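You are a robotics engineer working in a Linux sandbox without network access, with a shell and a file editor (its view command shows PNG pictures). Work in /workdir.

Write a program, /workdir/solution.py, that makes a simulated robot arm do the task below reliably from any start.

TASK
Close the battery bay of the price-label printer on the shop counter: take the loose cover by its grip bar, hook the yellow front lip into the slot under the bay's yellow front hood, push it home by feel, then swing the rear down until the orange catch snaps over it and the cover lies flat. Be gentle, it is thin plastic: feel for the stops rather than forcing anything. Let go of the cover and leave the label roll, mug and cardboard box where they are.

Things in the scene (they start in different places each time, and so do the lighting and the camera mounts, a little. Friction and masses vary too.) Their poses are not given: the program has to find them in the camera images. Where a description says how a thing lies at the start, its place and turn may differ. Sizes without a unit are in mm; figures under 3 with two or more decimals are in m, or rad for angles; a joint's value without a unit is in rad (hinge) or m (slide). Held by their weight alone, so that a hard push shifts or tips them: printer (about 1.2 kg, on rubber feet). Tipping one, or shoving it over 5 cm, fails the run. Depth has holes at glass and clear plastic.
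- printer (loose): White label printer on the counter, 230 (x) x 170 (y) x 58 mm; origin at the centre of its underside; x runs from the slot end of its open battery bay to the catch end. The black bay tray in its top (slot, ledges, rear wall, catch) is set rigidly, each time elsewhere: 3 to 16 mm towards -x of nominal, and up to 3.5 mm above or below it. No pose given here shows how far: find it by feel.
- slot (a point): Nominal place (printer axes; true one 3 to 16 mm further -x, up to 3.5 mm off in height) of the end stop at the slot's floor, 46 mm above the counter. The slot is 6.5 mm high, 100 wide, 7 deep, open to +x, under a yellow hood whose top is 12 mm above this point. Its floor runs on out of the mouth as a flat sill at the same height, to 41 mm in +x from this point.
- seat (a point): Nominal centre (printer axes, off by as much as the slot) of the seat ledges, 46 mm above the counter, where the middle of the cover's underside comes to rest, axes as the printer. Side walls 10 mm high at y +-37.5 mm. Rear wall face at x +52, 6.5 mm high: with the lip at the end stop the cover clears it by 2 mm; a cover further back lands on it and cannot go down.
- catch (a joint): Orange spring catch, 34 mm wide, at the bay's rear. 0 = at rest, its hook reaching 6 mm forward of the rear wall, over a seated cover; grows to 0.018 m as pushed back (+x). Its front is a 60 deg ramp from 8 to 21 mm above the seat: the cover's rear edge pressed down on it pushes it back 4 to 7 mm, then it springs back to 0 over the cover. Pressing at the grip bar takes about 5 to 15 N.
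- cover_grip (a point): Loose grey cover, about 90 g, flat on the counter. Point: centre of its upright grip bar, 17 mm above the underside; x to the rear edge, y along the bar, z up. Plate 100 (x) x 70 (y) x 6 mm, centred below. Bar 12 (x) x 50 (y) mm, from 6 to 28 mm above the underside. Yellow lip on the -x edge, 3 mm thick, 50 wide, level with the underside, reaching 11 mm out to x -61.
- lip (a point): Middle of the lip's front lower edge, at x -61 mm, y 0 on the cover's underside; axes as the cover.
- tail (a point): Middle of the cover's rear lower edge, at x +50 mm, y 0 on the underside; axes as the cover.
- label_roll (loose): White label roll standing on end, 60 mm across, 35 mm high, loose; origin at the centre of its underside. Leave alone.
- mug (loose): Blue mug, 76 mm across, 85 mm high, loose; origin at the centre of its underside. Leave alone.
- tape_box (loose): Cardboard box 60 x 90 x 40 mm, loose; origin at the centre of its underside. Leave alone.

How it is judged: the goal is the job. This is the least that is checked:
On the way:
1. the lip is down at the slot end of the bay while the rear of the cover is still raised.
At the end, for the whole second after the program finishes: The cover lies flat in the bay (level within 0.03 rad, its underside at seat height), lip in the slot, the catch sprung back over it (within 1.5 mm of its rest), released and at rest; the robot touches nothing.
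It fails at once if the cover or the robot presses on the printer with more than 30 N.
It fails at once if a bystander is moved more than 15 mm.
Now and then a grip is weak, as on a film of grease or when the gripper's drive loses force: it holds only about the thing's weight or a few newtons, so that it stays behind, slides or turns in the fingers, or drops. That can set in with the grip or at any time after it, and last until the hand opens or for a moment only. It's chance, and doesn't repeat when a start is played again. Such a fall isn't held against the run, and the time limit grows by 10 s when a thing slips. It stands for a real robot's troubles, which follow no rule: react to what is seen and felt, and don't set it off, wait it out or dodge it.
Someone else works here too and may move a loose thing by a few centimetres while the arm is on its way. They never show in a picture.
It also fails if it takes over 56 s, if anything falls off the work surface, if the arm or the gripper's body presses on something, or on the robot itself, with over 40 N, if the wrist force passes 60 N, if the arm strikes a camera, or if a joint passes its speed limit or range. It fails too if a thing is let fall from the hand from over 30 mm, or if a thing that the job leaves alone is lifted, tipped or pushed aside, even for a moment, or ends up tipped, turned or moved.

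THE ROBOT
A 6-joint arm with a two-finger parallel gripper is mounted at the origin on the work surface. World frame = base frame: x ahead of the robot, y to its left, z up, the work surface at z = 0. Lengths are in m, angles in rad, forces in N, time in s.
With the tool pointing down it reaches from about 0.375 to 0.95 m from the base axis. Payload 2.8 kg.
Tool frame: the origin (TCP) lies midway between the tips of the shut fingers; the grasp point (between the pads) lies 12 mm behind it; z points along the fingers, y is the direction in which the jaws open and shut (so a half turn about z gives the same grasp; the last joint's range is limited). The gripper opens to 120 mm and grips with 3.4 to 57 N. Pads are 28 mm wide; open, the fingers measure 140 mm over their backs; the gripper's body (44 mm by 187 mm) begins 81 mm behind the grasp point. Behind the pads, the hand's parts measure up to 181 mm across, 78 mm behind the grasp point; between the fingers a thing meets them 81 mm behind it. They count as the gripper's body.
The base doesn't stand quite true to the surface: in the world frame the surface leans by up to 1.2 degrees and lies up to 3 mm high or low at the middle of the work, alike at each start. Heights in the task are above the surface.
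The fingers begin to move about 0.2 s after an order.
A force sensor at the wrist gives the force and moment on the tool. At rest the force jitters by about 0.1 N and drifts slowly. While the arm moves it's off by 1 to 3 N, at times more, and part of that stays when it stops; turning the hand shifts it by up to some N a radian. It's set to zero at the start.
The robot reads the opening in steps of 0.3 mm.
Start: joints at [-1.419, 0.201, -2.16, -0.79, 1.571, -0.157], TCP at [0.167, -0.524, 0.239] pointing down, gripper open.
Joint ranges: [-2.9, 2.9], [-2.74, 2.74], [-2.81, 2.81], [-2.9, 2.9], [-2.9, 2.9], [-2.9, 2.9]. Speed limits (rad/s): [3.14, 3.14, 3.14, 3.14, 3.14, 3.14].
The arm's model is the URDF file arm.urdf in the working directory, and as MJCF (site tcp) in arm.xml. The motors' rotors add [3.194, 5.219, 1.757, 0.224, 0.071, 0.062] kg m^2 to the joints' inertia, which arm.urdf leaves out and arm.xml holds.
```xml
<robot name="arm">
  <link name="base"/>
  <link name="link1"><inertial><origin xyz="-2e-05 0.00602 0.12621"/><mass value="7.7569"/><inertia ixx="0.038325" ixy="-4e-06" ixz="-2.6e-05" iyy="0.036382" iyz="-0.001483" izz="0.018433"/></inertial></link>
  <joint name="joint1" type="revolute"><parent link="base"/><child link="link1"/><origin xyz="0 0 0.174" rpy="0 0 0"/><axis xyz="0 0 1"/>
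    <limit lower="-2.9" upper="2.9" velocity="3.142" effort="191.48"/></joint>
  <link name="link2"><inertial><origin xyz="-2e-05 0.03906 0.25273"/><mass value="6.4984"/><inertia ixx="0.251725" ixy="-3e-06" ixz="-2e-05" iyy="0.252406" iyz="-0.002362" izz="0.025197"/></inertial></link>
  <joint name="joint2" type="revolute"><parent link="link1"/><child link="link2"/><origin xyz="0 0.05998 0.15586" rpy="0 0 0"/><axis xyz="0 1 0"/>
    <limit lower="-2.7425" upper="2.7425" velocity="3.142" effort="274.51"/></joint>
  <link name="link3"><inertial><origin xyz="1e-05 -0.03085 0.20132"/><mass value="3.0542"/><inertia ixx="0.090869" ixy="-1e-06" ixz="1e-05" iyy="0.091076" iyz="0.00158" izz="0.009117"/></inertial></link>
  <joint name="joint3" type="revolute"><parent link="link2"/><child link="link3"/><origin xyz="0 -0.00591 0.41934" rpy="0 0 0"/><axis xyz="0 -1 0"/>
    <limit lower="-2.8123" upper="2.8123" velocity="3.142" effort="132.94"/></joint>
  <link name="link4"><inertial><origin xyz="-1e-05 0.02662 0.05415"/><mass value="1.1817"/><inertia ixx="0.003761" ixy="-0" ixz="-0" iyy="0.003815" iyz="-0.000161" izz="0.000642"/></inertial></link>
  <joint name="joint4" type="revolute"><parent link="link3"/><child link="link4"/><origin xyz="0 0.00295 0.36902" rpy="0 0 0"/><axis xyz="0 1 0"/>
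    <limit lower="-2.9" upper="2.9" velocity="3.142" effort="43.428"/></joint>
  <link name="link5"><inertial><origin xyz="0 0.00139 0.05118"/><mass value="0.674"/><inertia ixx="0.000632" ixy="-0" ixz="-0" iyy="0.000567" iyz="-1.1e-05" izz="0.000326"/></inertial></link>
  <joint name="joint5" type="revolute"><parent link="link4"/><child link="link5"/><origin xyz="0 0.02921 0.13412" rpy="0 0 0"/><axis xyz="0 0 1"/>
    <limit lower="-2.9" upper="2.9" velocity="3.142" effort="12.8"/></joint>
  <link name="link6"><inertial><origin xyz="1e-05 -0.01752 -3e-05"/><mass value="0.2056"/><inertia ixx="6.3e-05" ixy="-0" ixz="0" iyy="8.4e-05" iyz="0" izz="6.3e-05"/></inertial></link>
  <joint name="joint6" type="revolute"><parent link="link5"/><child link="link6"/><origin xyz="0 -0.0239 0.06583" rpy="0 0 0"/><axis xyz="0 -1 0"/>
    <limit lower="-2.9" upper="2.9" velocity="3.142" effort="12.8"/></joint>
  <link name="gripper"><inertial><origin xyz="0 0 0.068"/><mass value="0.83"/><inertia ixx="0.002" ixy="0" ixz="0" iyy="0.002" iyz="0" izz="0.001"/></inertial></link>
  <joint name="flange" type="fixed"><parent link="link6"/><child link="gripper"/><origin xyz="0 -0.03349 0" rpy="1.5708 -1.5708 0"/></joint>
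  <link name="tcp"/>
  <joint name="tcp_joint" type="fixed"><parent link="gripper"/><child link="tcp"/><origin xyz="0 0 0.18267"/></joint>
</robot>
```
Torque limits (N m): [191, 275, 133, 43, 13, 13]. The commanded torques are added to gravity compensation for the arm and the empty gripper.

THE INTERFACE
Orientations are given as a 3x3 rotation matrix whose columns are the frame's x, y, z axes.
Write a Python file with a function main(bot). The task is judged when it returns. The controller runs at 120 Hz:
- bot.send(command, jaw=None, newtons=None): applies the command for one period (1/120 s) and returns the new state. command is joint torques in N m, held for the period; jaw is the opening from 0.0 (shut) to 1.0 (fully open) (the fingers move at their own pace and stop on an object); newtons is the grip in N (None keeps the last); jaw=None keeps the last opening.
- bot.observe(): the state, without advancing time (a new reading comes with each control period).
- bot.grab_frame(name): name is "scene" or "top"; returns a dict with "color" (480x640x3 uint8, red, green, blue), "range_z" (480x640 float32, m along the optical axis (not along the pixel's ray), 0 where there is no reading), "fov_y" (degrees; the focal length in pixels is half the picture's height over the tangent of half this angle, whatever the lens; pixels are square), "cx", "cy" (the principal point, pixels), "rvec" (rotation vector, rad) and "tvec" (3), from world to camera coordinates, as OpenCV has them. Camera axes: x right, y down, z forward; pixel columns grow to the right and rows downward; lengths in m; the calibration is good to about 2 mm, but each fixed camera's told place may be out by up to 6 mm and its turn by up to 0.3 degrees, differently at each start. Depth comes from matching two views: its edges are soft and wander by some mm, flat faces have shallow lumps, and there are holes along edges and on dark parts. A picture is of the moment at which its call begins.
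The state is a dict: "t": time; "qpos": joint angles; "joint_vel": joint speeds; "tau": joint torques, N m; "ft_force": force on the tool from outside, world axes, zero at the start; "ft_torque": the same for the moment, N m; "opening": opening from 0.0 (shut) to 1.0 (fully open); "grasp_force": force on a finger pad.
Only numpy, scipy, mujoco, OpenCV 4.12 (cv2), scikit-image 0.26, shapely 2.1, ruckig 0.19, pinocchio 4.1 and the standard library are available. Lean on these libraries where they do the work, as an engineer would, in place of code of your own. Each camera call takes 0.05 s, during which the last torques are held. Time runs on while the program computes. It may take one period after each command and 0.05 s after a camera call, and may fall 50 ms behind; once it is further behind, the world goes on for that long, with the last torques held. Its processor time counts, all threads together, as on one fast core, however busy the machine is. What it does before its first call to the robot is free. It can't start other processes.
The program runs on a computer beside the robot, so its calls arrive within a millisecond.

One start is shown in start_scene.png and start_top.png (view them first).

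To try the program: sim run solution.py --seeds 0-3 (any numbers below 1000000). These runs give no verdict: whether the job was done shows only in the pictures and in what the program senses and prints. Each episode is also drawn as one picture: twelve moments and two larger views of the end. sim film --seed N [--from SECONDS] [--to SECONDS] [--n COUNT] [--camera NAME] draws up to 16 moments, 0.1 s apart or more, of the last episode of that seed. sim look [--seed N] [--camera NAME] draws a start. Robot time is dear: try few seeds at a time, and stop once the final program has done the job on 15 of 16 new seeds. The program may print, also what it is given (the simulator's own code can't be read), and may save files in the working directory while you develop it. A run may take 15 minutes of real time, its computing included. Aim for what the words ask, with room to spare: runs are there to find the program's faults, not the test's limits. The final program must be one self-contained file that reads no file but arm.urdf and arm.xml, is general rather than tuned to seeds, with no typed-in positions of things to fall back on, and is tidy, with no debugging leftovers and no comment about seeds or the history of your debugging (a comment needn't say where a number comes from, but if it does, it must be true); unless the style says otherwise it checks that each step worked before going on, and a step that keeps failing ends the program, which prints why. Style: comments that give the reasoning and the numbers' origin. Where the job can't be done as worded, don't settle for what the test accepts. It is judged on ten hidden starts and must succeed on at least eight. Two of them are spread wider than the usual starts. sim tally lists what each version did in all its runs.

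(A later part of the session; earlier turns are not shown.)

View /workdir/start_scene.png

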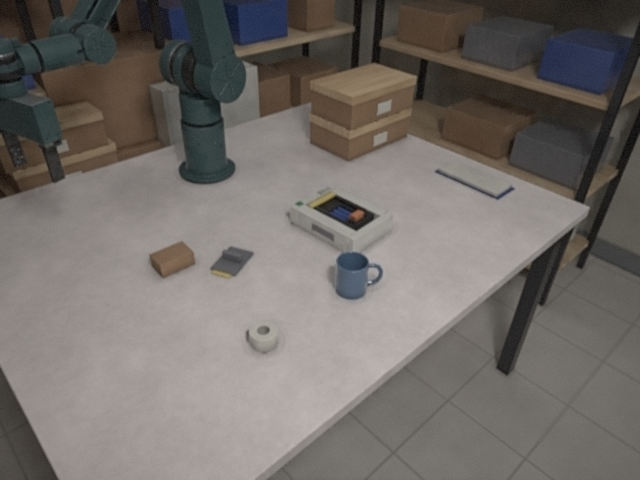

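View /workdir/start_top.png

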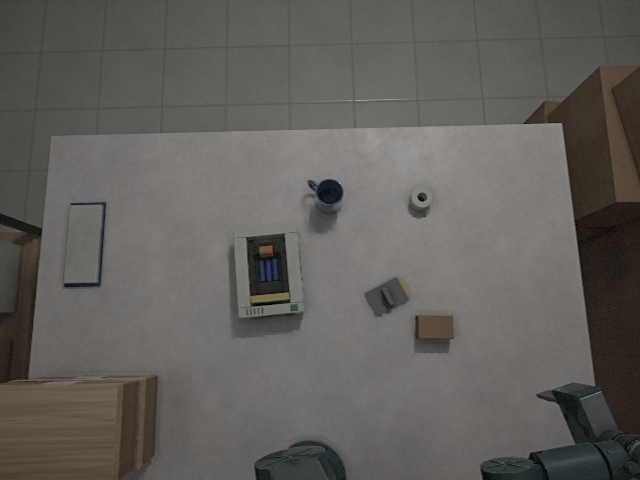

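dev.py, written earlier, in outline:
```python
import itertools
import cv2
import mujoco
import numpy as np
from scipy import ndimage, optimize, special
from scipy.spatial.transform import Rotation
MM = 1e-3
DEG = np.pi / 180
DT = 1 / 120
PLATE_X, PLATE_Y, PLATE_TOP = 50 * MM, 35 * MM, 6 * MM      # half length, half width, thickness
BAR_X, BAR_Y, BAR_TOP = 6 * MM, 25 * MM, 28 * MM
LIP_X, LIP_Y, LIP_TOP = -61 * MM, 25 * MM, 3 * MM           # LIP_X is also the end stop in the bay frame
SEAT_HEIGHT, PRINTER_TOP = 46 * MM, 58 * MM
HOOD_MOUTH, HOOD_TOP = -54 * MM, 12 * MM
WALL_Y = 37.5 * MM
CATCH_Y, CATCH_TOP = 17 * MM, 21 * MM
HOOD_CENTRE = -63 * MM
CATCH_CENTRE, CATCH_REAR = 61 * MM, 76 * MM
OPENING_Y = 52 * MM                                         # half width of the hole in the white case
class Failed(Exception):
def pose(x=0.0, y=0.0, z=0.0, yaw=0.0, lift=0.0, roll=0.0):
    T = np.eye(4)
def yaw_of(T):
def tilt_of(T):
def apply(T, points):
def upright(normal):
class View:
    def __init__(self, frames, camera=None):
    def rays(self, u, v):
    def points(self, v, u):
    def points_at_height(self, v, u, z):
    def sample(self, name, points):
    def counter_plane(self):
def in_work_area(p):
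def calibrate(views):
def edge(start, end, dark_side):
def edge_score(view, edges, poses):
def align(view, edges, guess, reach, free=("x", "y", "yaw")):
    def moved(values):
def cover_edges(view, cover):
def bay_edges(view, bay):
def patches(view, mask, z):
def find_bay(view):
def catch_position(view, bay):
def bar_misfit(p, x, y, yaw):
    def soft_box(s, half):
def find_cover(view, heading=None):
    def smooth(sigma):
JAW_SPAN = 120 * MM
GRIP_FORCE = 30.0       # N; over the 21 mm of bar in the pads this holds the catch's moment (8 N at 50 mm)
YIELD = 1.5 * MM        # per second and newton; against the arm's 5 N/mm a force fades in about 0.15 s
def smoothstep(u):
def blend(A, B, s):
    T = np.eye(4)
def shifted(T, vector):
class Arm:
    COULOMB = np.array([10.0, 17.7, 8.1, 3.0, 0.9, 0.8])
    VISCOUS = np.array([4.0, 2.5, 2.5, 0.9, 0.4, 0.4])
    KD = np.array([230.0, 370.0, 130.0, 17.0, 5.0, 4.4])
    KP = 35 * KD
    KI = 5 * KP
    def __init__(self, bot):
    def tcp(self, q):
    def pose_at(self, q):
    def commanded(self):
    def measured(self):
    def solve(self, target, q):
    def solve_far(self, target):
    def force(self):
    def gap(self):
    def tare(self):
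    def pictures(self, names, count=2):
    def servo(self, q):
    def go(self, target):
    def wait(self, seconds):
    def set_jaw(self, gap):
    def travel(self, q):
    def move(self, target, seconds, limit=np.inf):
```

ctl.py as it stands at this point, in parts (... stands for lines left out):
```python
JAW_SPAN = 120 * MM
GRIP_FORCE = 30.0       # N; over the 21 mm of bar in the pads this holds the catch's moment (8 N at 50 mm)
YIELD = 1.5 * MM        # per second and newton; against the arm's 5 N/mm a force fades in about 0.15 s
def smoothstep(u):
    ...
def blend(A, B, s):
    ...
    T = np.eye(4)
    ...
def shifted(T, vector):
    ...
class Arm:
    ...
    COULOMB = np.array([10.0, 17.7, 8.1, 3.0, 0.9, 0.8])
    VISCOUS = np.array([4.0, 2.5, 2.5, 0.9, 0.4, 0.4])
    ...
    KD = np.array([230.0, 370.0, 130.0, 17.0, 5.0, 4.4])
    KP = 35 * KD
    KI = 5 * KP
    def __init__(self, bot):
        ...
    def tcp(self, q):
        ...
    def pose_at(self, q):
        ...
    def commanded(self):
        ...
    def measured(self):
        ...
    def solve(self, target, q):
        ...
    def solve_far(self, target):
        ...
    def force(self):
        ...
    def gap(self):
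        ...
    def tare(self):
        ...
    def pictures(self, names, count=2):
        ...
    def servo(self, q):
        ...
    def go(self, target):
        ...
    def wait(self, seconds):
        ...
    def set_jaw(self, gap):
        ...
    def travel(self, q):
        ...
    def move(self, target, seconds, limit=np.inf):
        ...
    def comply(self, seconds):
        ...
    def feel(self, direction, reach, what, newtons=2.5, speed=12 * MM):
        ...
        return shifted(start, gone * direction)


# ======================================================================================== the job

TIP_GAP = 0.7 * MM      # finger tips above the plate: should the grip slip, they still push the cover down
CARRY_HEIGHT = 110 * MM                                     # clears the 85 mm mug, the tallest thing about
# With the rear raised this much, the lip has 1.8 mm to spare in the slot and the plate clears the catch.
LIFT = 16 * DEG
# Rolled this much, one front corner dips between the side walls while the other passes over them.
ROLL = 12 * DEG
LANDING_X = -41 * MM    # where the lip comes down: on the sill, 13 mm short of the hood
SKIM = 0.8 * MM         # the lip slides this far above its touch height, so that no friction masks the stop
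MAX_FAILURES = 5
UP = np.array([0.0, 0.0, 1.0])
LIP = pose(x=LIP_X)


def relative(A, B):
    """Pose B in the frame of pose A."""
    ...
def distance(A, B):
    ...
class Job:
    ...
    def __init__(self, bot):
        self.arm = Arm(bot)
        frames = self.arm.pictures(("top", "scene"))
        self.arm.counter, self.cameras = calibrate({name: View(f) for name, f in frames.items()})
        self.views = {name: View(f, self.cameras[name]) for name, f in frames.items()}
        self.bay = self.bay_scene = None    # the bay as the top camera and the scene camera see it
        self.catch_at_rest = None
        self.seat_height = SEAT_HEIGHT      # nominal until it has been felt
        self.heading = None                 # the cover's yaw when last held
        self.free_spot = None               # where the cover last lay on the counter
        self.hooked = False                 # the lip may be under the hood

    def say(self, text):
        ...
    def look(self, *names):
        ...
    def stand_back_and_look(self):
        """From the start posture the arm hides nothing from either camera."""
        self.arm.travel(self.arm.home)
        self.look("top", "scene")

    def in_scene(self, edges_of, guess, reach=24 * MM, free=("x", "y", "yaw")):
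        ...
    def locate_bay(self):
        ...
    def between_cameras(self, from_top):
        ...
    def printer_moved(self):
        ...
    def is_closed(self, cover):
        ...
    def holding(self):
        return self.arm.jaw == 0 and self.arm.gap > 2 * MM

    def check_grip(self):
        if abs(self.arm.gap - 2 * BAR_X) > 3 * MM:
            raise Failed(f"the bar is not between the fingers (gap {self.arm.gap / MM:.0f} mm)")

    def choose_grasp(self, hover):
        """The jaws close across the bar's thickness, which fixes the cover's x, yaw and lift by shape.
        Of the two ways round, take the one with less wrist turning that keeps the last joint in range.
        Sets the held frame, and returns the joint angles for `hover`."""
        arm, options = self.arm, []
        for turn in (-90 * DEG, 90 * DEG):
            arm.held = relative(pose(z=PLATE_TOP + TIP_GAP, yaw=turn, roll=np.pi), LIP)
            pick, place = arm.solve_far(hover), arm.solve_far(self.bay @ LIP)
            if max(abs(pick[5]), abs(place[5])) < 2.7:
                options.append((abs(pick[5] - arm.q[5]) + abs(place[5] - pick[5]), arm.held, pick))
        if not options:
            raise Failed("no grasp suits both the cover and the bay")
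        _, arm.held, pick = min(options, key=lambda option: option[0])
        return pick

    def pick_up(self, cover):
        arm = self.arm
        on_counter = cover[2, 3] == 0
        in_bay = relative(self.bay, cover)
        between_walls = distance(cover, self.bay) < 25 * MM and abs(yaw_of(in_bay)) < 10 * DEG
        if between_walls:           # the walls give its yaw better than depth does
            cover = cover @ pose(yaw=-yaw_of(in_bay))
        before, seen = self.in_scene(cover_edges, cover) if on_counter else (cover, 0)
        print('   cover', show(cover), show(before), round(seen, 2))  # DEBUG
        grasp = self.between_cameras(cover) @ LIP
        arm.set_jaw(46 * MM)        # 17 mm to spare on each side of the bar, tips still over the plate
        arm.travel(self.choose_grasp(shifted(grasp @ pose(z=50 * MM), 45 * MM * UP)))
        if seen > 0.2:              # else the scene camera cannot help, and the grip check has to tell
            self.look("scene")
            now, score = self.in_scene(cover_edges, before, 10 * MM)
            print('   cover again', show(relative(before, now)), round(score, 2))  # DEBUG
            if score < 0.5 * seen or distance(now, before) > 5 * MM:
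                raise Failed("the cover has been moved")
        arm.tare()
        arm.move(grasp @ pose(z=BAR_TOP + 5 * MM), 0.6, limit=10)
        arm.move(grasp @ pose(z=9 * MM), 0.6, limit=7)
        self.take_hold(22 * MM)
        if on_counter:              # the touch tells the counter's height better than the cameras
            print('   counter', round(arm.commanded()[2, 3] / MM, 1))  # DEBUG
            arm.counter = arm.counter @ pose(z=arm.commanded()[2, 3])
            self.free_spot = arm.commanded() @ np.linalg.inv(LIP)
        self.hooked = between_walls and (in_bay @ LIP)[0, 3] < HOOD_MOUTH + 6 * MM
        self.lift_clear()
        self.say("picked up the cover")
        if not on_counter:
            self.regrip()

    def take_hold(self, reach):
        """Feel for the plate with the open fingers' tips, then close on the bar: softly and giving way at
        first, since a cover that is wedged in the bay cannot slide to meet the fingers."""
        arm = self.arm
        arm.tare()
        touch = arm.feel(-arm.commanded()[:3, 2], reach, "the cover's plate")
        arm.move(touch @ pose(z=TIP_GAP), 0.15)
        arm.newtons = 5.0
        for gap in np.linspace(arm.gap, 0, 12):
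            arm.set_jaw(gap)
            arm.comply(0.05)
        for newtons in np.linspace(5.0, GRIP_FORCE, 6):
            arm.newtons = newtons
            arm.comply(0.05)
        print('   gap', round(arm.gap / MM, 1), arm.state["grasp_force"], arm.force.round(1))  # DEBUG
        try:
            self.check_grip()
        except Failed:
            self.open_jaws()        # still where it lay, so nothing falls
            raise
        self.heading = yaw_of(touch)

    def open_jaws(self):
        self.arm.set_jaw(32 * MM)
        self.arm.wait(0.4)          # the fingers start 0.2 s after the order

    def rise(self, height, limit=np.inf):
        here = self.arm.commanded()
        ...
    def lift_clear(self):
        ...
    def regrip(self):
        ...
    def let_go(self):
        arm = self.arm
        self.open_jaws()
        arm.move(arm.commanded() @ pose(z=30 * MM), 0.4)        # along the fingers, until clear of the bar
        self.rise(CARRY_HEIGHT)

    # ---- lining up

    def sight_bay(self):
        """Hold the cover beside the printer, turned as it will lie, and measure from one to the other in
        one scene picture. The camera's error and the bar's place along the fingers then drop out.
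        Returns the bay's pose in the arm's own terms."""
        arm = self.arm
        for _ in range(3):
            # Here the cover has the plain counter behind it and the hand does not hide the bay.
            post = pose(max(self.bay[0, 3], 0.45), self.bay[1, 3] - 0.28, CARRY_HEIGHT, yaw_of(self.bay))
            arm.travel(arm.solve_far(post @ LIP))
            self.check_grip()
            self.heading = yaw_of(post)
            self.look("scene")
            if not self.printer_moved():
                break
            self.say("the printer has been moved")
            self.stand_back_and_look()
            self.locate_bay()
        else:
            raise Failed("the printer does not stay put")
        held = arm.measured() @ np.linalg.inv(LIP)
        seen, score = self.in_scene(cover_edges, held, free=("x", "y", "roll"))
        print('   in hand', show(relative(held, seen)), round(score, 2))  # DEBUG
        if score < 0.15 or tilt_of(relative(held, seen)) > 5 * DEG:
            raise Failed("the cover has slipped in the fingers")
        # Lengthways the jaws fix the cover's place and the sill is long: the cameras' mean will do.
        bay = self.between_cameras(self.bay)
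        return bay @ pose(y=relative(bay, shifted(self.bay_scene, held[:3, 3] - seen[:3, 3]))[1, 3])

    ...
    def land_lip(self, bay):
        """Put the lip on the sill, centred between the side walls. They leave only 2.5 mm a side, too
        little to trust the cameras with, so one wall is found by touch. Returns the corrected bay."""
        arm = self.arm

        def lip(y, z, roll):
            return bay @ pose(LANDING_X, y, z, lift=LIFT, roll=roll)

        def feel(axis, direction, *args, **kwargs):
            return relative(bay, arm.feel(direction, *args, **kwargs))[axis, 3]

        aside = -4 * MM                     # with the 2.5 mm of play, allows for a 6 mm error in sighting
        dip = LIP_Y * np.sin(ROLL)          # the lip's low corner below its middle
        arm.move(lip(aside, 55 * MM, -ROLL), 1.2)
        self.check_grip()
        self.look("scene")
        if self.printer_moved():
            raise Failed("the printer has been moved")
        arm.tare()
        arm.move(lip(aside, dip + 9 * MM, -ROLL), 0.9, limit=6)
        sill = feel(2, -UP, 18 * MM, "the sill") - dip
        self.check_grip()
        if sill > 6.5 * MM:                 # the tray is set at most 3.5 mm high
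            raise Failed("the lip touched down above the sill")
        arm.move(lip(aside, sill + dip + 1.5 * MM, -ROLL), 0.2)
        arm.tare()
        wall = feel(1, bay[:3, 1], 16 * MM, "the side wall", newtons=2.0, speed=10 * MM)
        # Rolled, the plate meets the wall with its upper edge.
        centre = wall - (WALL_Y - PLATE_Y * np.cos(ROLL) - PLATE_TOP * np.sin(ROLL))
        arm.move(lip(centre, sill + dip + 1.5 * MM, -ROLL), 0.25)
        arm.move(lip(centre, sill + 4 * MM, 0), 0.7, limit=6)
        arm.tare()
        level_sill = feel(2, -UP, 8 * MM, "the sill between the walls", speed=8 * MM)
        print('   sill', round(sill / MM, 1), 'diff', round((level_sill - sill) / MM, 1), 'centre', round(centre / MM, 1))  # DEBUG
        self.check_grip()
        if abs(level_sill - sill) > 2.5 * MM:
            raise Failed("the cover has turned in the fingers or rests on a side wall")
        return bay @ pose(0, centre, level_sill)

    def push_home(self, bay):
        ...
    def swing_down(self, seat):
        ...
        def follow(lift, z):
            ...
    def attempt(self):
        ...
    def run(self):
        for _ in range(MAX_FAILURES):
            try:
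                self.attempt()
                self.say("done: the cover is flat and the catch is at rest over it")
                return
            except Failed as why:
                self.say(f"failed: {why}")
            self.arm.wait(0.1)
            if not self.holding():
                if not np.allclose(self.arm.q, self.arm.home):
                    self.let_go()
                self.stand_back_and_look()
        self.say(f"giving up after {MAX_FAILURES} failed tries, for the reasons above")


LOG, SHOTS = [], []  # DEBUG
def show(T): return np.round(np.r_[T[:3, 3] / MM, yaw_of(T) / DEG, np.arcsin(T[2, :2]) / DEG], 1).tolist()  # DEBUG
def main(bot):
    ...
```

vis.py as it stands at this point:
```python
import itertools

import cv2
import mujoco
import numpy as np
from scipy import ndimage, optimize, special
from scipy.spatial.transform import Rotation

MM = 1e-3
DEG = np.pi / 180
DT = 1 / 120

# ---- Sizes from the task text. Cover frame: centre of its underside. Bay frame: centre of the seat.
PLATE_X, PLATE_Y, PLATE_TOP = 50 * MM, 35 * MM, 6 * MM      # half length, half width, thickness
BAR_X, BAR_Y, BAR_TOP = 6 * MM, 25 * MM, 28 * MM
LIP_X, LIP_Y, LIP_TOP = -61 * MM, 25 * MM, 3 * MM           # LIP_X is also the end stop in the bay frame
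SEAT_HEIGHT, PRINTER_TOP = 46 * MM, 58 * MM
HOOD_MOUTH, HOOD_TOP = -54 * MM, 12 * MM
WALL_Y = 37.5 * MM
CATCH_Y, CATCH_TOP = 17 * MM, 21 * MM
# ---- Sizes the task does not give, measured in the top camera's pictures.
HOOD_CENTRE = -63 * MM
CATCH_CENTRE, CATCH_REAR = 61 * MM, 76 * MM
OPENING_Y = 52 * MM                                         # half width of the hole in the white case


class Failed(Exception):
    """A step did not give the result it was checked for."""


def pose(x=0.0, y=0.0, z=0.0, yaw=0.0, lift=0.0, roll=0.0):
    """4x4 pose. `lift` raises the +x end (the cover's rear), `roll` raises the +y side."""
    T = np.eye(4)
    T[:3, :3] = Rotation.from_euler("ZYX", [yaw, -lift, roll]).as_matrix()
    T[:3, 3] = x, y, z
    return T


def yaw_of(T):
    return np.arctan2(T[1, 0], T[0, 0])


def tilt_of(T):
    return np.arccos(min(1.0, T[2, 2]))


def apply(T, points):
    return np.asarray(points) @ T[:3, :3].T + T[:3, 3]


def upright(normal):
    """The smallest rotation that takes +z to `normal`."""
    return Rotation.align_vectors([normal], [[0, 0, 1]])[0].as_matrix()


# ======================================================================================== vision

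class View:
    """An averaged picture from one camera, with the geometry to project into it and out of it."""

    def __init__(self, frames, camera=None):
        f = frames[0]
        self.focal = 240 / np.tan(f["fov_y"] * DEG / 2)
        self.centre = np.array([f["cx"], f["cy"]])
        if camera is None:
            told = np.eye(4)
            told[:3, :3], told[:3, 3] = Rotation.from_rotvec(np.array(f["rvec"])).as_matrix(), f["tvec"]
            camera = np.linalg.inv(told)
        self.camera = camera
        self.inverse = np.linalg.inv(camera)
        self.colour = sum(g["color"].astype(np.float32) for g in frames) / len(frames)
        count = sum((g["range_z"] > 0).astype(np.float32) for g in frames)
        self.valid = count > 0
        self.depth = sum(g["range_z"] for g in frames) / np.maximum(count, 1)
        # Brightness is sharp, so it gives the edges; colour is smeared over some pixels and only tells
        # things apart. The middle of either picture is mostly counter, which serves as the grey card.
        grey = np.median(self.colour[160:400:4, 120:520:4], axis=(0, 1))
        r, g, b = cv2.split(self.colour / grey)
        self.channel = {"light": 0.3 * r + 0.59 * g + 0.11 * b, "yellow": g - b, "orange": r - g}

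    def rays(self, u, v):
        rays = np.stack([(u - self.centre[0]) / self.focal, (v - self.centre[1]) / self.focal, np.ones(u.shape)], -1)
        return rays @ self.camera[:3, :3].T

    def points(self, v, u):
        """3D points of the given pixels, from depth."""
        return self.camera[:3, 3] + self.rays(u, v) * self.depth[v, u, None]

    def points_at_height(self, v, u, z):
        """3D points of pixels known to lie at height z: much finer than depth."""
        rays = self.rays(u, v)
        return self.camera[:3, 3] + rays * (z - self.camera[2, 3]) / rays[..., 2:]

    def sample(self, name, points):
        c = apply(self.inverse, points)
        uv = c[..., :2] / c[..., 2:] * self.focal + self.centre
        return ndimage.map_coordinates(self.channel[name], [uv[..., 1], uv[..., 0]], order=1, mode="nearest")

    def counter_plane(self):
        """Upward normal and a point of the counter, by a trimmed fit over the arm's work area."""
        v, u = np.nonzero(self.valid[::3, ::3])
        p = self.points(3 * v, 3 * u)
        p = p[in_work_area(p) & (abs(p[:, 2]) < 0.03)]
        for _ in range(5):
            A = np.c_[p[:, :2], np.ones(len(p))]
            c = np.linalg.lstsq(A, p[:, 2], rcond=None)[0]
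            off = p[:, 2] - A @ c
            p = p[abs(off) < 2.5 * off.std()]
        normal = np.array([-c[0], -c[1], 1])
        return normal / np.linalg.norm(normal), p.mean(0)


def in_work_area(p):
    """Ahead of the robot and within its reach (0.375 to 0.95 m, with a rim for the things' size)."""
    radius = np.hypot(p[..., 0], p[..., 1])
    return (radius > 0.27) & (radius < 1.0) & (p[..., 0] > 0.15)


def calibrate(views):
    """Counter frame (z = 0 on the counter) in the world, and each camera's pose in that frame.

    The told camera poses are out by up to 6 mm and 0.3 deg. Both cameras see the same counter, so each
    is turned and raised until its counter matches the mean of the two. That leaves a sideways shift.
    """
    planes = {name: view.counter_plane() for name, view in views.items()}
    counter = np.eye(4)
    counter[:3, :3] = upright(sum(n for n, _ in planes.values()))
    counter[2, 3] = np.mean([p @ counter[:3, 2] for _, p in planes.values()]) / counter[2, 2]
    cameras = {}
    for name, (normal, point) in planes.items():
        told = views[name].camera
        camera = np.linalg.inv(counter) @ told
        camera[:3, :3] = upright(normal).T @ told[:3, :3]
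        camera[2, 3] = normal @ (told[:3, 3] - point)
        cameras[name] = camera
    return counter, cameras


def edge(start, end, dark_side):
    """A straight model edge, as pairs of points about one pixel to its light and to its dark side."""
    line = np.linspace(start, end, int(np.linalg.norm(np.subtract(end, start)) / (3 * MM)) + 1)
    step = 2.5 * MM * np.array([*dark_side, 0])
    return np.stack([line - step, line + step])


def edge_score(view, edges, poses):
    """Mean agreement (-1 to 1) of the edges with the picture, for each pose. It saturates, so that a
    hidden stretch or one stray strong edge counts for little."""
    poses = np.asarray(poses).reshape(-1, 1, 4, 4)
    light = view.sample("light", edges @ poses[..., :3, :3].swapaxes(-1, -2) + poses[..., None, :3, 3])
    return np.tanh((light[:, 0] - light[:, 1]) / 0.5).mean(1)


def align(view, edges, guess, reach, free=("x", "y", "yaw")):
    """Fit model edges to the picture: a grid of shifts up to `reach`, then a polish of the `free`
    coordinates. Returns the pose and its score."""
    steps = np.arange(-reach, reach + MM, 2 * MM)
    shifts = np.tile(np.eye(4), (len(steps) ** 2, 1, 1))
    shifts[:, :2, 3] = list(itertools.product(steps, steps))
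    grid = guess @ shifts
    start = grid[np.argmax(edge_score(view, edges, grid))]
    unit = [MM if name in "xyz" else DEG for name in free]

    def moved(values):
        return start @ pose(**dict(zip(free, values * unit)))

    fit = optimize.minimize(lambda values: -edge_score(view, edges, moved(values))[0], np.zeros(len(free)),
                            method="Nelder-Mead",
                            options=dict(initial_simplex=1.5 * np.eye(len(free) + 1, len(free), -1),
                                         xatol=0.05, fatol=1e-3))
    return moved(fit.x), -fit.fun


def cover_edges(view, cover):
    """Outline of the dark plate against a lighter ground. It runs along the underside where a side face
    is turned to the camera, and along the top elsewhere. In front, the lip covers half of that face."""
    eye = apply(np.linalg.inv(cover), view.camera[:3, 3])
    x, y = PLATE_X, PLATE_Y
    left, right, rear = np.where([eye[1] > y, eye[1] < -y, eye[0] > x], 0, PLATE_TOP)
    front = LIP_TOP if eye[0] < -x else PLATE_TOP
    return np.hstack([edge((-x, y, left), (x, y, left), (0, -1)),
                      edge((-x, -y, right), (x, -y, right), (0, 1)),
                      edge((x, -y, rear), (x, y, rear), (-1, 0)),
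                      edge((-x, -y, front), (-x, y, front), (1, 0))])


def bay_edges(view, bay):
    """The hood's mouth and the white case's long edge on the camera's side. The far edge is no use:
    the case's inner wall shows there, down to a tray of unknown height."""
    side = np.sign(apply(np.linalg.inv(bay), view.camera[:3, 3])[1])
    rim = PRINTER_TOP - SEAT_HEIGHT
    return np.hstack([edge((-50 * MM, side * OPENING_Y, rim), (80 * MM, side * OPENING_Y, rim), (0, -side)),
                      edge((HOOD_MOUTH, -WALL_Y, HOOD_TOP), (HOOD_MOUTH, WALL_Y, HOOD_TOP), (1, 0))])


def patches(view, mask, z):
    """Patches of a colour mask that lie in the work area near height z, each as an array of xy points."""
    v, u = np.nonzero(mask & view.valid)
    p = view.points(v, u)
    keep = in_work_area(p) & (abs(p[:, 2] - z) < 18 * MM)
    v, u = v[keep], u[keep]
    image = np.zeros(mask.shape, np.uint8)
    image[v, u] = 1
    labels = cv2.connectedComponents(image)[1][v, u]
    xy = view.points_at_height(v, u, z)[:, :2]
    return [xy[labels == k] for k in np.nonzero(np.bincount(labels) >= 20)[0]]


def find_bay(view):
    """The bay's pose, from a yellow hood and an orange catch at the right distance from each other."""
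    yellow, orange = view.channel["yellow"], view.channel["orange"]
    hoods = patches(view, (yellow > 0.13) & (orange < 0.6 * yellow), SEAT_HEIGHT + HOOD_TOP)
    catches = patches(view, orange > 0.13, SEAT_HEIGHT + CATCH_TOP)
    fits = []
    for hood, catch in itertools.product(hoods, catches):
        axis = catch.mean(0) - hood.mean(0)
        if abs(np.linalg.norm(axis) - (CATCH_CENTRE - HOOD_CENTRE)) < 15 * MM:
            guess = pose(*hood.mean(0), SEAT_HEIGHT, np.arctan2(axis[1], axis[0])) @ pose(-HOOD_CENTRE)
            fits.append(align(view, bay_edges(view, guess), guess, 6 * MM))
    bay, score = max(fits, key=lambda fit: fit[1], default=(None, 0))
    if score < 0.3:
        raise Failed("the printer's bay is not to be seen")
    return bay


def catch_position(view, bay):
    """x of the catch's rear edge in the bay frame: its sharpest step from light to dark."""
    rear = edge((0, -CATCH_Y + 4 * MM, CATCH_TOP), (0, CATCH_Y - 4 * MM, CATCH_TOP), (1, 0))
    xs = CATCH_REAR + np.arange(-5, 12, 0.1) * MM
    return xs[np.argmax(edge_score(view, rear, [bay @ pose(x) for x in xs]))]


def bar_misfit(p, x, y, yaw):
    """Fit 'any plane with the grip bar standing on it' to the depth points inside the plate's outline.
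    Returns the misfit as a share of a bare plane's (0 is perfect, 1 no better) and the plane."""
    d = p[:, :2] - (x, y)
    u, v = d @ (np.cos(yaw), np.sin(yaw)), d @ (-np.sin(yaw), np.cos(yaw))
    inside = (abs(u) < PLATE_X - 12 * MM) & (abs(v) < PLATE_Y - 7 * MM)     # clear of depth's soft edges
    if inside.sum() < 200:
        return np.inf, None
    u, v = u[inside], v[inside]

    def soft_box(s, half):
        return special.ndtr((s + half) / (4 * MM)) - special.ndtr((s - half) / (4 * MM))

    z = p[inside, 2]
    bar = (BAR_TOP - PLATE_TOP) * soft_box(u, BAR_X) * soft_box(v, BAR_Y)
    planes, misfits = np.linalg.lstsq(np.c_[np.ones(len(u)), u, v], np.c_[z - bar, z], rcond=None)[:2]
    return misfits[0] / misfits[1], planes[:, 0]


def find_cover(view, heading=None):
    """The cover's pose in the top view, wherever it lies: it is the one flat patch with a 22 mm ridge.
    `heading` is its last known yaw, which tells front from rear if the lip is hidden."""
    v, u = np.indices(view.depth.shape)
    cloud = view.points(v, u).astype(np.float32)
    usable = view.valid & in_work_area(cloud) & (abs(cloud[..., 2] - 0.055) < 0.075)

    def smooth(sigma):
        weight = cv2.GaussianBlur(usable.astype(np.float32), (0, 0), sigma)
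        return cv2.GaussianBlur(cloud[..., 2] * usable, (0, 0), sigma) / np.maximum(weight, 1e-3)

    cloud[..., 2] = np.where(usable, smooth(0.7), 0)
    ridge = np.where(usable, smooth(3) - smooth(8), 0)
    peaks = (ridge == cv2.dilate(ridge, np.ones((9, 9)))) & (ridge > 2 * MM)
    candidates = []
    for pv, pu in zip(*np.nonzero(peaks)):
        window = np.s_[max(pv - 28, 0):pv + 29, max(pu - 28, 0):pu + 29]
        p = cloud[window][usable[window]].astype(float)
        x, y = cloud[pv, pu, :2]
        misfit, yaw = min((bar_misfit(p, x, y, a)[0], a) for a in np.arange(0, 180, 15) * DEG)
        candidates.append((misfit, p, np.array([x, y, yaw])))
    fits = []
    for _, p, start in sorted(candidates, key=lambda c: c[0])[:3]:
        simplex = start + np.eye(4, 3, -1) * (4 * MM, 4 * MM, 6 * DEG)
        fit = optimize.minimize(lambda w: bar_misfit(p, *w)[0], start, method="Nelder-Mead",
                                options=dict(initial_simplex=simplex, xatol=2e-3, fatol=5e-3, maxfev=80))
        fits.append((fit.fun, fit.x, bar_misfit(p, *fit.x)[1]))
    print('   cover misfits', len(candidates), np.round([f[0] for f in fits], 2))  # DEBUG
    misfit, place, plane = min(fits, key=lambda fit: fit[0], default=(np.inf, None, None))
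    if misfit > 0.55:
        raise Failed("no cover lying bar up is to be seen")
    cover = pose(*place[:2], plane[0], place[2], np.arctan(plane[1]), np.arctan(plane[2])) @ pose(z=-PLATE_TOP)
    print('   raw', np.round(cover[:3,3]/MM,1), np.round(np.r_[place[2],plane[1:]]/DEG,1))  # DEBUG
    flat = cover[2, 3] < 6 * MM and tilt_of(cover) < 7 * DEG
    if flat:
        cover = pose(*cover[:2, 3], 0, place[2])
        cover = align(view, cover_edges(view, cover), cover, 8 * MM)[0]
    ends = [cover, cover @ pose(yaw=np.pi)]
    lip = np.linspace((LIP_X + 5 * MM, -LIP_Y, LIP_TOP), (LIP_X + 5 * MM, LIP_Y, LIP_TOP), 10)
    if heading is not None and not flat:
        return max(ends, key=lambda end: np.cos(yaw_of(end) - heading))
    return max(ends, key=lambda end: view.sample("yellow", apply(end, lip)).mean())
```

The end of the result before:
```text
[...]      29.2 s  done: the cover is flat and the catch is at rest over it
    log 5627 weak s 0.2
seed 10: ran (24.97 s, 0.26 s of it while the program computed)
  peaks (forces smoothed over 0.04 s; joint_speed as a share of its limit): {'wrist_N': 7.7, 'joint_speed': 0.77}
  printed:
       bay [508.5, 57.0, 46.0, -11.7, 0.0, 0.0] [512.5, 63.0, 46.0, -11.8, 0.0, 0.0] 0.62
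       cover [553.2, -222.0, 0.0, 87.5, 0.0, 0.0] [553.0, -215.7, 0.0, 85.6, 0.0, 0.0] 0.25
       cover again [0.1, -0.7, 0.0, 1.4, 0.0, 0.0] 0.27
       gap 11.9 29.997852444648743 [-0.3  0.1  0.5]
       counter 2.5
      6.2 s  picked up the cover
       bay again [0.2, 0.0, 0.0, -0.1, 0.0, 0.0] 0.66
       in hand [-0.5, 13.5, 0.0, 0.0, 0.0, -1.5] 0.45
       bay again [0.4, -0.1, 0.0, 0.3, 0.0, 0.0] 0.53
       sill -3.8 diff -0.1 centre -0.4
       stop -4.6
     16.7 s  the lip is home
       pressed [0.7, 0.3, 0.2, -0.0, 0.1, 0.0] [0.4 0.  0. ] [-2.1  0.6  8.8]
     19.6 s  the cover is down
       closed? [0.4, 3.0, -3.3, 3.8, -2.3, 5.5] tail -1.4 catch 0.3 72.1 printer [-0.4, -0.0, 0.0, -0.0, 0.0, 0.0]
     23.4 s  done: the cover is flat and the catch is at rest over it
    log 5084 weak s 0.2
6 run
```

```bash
cd /workdir; python - <<'E'
s=open('ctl.py').read()
def rep(a,b):
    global s
    assert a in s, a
    s=s.replace(a,b)
rep('''            now, score = self.in_scene(cover_edges, before, 10 * MM)
''','''            now, score = self.in_scene(cover_edges, before, 50 * MM)
''')
rep('''            if score < 0.5 * seen or distance(now, before) > 5 * MM:
                raise Failed("the cover has been moved")
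        arm.tare()
''','''            if score < 0.7 * seen:
                raise Failed("the cover is no longer where it was seen")
            if distance(now, before) > 4 * MM:
                self.say("the cover has been moved")
                grasp = grasp @ np.linalg.inv(LIP) @ relative(before, now) @ LIP
                arm.move(shifted(grasp, HOVER_HEIGHT * UP), 0.5)
        arm.tare()
''')
rep('''shifted(grasp @ pose(z=50 * MM), 45 * MM * UP)''','''grasp @ pose(z=HOVER_HEIGHT)''')
rep('''shifted(grasp, HOVER_HEIGHT * UP)''','''grasp @ pose(z=HOVER_HEIGHT)''')
rep('''# With the rear raised''','''HOVER_HEIGHT = 95 * MM                                      # likewise for the bare finger tips
# With the rear raised''')
rep('''            pick, place = arm.solve_far(hover), arm.solve_far(self.bay @ LIP)
            if max(abs(pick[5]), abs(place[5])) < 2.7:
                options.append((abs(pick[5] - arm.q[5]) + abs(place[5] - pick[5]), arm.held, pick))
''','''            pick, post, place = (arm.solve_far(T) for T in (hover, self.post() @ LIP, self.bay @ LIP))
            if max(abs(pick[5]), abs(post[5]), abs(place[5])) < 2.78:
                options.append((abs(pick[5] - arm.q[5]) + abs(post[5] - pick[5]), arm.held, pick))
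''')
rep('''            # Here the cover has the plain counter behind it and the hand does not hide the bay.
            post = pose(max(self.bay[0, 3], 0.45), self.bay[1, 3] - 0.28, CARRY_HEIGHT, yaw_of(self.bay))
            arm.travel(arm.solve_far(post @ LIP))
            self.check_grip()
            self.heading = yaw_of(post)
''','''            arm.travel(arm.solve_far(self.post() @ LIP))
            self.check_firm_grip()
            self.heading = yaw_of(self.bay)
''')
rep('''    def sight_bay(self):''','''    def post(self):
        """Where the cover is shown to the scene camera: far enough to the printer's right to have plain
        counter behind it, and well within reach. A retry uses another spot, in case the ground misled."""
        x = np.clip(self.bay[0, 3], 0.45, 0.7) + 0.07 * (self.failures % 2)
        return pose(x, self.bay[1, 3] - 0.28, CARRY_HEIGHT, yaw_of(self.bay))

    def sight_bay(self):''')
rep("tilt_of(relative(held, seen)) > 5 * DEG","tilt_of(relative(held, seen)) > 6 * DEG")
rep('''    def choose_grasp''','''    def check_firm_grip(self):
        """For as long as the cover has yet to be carried or to touch down, the grip must also be firm."""
        self.check_grip()
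        if self.arm.state["grasp_force"] < 0.7 * GRIP_FORCE:
            raise Failed(f"the grip is weak ({self.arm.state['grasp_force']:.0f} N)")

    def choose_grasp''')
a=s.index("        arm = self.arm\n        arm.tare()\n        touch = arm.feel(-arm.commanded()"); b=s.index("    def open_jaws")
s=s[:a]+'''        arm = self.arm
        for tries_left in (2, 1, 0):
            arm.tare()
            touch = arm.feel(-arm.commanded()[:3, 2], reach, "the cover's plate")
            arm.move(touch @ pose(z=TIP_GAP), 0.15)
            arm.newtons = 5.0
            for gap in np.linspace(arm.gap, 0, 12):
                arm.set_jaw(gap)
                arm.comply(0.05)
            for newtons in np.linspace(5.0, GRIP_FORCE, 6):
                arm.newtons = newtons
                arm.comply(0.05)
            print('   gap', round(arm.gap / MM, 1), round(arm.state["grasp_force"], 1), arm.force.round(1))  # DEBUG
            on_bar = abs(arm.gap - 2 * BAR_X) < GAP_TOLERANCE
            try:
                self.check_firm_grip()
                self.heading = yaw_of(touch)
                return
            except Failed as why:
                self.open_jaws()    # the cover is still where it lay, so nothing falls
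                if not (on_bar and tries_left):
                    raise
                self.say(f"{why}: closing again")

'''+s[b:]
rep("abs(self.arm.gap - 2 * BAR_X) > 3 * MM","abs(self.arm.gap - 2 * BAR_X) > GAP_TOLERANCE")
rep("MAX_FAILURES = 5","GAP_TOLERANCE = 3 * MM  # on the jaws' gap when they hold the 12 mm bar; empty they shut\nMAX_FAILURES = 5")
rep('''        self.say("picked up the cover")
        if not on_counter:
            self.regrip()''','''        self.say("picked up the cover")
        if not on_counter:          # depth gives its roll only to some degrees
            self.regrip()
        self.check_firm_grip()''')
rep('''        arm.move(lip(aside, 55 * MM, -ROLL), 1.2)
        self.check_grip()''','''        arm.move(lip(aside, 55 * MM, -ROLL), 1.3)
        self.check_firm_grip()''')
rep('''        self.arm.travel(self.arm.home)
''','''        self.arm.travel(np.r_[self.arm.home[:5], self.arm.q[5]])
''')
rep("np.allclose(self.arm.q, self.arm.home)","np.allclose(self.arm.q[:5], self.arm.home[:5])")
rep('''        for _ in range(MAX_FAILURES):
            try:''','''        while self.failures < MAX_FAILURES:
            try:''')
rep('''                self.say(f"failed: {why}")
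''','''                self.say(f"failed: {why}")
                self.failures += 1
''')
rep('''        self.hooked = False                 # the lip may be under the hood
''','''        self.hooked = False                 # the lip may be under the hood
        self.failures = 0
''')
open('ctl.py','w').write(s)
s=open('vis.py').read()
rep("flat = cover[2, 3] < 6 * MM and tilt_of(cover) < 7 * DEG","flat = cover[2, 3] < 5 * MM")
open('vis.py','w').write(s)
E
cat vis.py ctl.py > dev.py
cat > mkfault.sh <<'E'
# usage: mkfault.sh name t0 dur : jaws are forced a little open from t0 for dur seconds
cat dev.py > $1.py; cat >> $1.py <<F

_main = main
class Faulty:
    def __init__(s, b): s.b = b; s.t = 0
    def observe(s): return s.b.observe()
    def grab_frame(s, n): return s.b.grab_frame(n)
    def send(s, tau, jaw=None, newtons=None):
        if $2 < s.t < $2 + $3: jaw = 0.115
        st = s.b.send(tau, jaw, newtons); s.t = st['t']; return st
def main(bot): _main(Faulty(bot))
F
E
cat > ikchk.py <<'E'
from dev import *
class B:
    def observe(s): return {'qpos':np.array([-1.419, 0.201, -2.16, -0.79, 1.571, -0.157])}
a=Arm(B()); a.held=relative(pose(z=PLATE_TOP+TIP_GAP,yaw=np.pi/2,roll=np.pi),LIP)
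for r in (.40,.43,.46,.5,.75,.85):
    print(r,a.solve_far(pose(r,0,.046)@pose(LANDING_X,0,0,lift=LIFT,roll=-ROLL)).round(2))
for A,Bp in (((.4,-.45,1),(.55,-.15,0)),((.75,-.3,2),(.45,0,0)),((.42,-.1,-1),(.7,-.2,0))):
    q0,q1=[a.solve_far(pose(p[0],p[1],.11,p[2])@LIP) for p in (A,Bp)]
    print([round((a.pose_at(q0+s*(q1-q0))@np.linalg.inv(LIP))[2,3],3) for s in np.linspace(0,1,7)])
E
python ikchk.py
bash mkfault.sh f1 8.75 0.4;  bash mkfault.sh f2 13.5 0.4; bash mkfault.sh f3 16.0 0.5
for f in f1 f2 f3; do sim run $f.py --seeds 6 | grep -v -E "raw|again \["; cp data/log_656*.pkl data/log_$f.pkl; rm data/log_656*; done
```

```text
0.4 [-0.1   1.05 -2.7  -2.47  1.39 -1.67]
0.43 [-0.09  0.97 -2.63 -2.32  1.39 -1.66]
0.46 [-0.09  0.91 -2.55 -2.19  1.39 -1.65]
0.5 [-0.08  0.87 -2.45 -2.05  1.38 -1.65]
0.75 [-0.05  0.96 -1.72 -1.41  1.38 -1.62]
0.85 [-0.04  1.09 -1.36 -1.17  1.37 -1.61]
[np.float64(0.11), np.float64(0.11), np.float64(0.11), np.float64(0.11), np.float64(0.11), np.float64(0.11), np.float64(0.11)]
[np.float64(0.11), np.float64(0.107), np.float64(0.105), np.float64(0.104), np.float64(0.104), np.float64(0.106), np.float64(0.11)]
[np.float64(0.11), np.float64(0.107), np.float64(0.105), np.float64(0.105), np.float64(0.105), np.float64(0.107), np.float64(0.11)]
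seed 6: ran (52.24 s, 0.39 s of it while the program computed)
  peaks (forces smoothed over 0.04 s; joint_speed as a share of its limit): {'wrist_N': 7.69, 'joint_speed': 0.63}
  printed:
       bay [656.5, 118.8, 46.0, -3.2, 0.0, 0.0] [655.9, 119.4, 46.0, -3.0, 0.0, 0.0] 0.64
       cover misfits 48 [0.09 0.45 0.37]
       cover [544.4, -279.8, 0.0, -59.2, 0.0, 0.0] [544.9, -282.9, 0.0, -58.7, 0.0, 0.0] 0.47
       gap 11.9 30.0 [-0.2 -0.1  0.4]
       counter -1.3
      6.3 s  picked up the cover
       in hand [-2.1, 0.5, -0.0, -0.0, 0.0, -1.5] 0.47
      9.7 s  failed: ran into something (6 N)
       cover misfits 42 [0.09 0.09 0.44]
       closed? [28.8, -1.9, 14.2, 3.4, 15.3, -1.4] tail 27.4 catch 11.6 71.7 printer [-0.0, -0.0, 0.0, 0.0, 0.0, 0.0]
       cover [685.2, 115.3, 60.2, 0.2, 15.3, -1.4] [685.2, 115.3, 60.2, 0.2, 15.3, -1.4] 0
       gap 12.2 29.4 [-1.3  3.6  2.6]
     20.8 s  picked up the cover
       gap 11.9 30.0 [ 0.  -0.2 -0.1]
     27.3 s  took the cover afresh
       in hand [-10.2, 5.6, 0.0, 0.0, 0.0, 18.4] 0.29
     28.1 s  failed: the cover has slipped in the fingers
       gap 11.9 30.0 [ 0.3 -0.   0. ]
     34.5 s  took the cover afresh
       in hand [-2.5, -1.7, 0.0, 0.0, -0.0, -1.8] 0.47
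       sill -1.3 diff 1.4 centre -1.3
       stop 1.3
     43.6 s  the lip is home
       pressed [0.8, 0.4, -0.1, 0.0, 0.1, 0.1] [0.3 0.  0. ] [-2.4 -0.   8.6]
     46.6 s  the cover is down
       cover misfits 45 [0.09 0.44 0.48]
       closed? [1.4, 2.2, 0.4, 7.9, 1.1, 0.2] tail 1.4 catch 0.3 71.7 printer [-0.5, -0.0, 0.0, -0.2, 0.0, 0.0]
     50.6 s  done: the cover is flat and the catch is at rest over it
    log 6565 weak s 1.4
1 run
seed 6: ran (23.6 s, 0.27 s of it while the program computed)
  peaks (forces smoothed over 0.04 s; joint_speed as a share of its limit): {'wrist_N': 19.41, 'joint_speed': 0.63}
  printed:
       bay [656.5, 118.8, 46.0, -3.2, 0.0, 0.0] [655.9, 119.4, 46.0, -3.0, 0.0, 0.0] 0.64
       cover misfits 48 [0.09 0.45 0.37]
       cover [544.4, -279.8, 0.0, -59.2, 0.0, 0.0] [544.9, -282.9, 0.0, -58.7, 0.0, 0.0] 0.47
       gap 11.9 30.0 [-0.2 -0.2  0.4]
       counter -1.3
      6.3 s  picked up the cover
       in hand [-2.2, 0.5, -0.0, -0.0, -0.0, -1.6] 0.47
       sill -0.4 diff 0.9 centre -1.1
       stop 2.0
     15.4 s  the lip is home
     17.2 s  failed: the cover does not go down
     17.9 s  failed: ran into something (6 N)
       cover misfits 43 [0.08 0.41 0.43]
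       closed? [0.6, 1.0, 1.2, 9.4, -0.3, -0.7] tail 1.0 catch 0.4 71.7 printer [-1.0, -0.1, 0.0, 0.1, 0.0, 0.0]
     22.0 s  done: the cover is flat and the catch is at rest over it
    log 6565 weak s 0.6
1 run
seed 6: ran (24.0 s, 0.38 s of it while the program computed)
  peaks (forces smoothed over 0.04 s; joint_speed as a share of its limit): {'wrist_N': 14.0, 'joint_speed': 0.63}
  printed:
       bay [656.5, 118.8, 46.0, -3.2, 0.0, 0.0] [655.9, 119.4, 46.0, -3.0, 0.0, 0.0] 0.64
       cover misfits 48 [0.09 0.45 0.37]
       cover [544.4, -279.8, 0.0, -59.2, 0.0, 0.0] [544.9, -282.9, 0.0, -58.7, 0.0, 0.0] 0.47
       gap 11.9 30.0 [-0.2 -0.1  0.6]
       counter -1.3
      6.5 s  picked up the cover
       in hand [-2.4, 0.4, 0.0, -0.0, 0.0, -1.6] 0.47
       sill -0.4 diff 0.9 centre -1.2
       stop 1.2
     15.6 s  the lip is home
       pressed [0.6, 0.1, 0.8, -0.0, 0.2, -0.0] [-0.2  0.   0. ] [-4.2 -0.3 14.7]
     18.4 s  the cover is down
       cover misfits 41 [0.07 0.42 0.45]
       closed? [1.5, 4.0, 0.8, 5.0, -0.3, 0.6] tail -0.0 catch 0.2 71.7 printer [-0.4, -0.0, 0.0, -0.1, 0.0, 0.0]
     22.4 s  done: the cover is flat and the catch is at rest over it
    log 6565 weak s 0.7
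1 run
```

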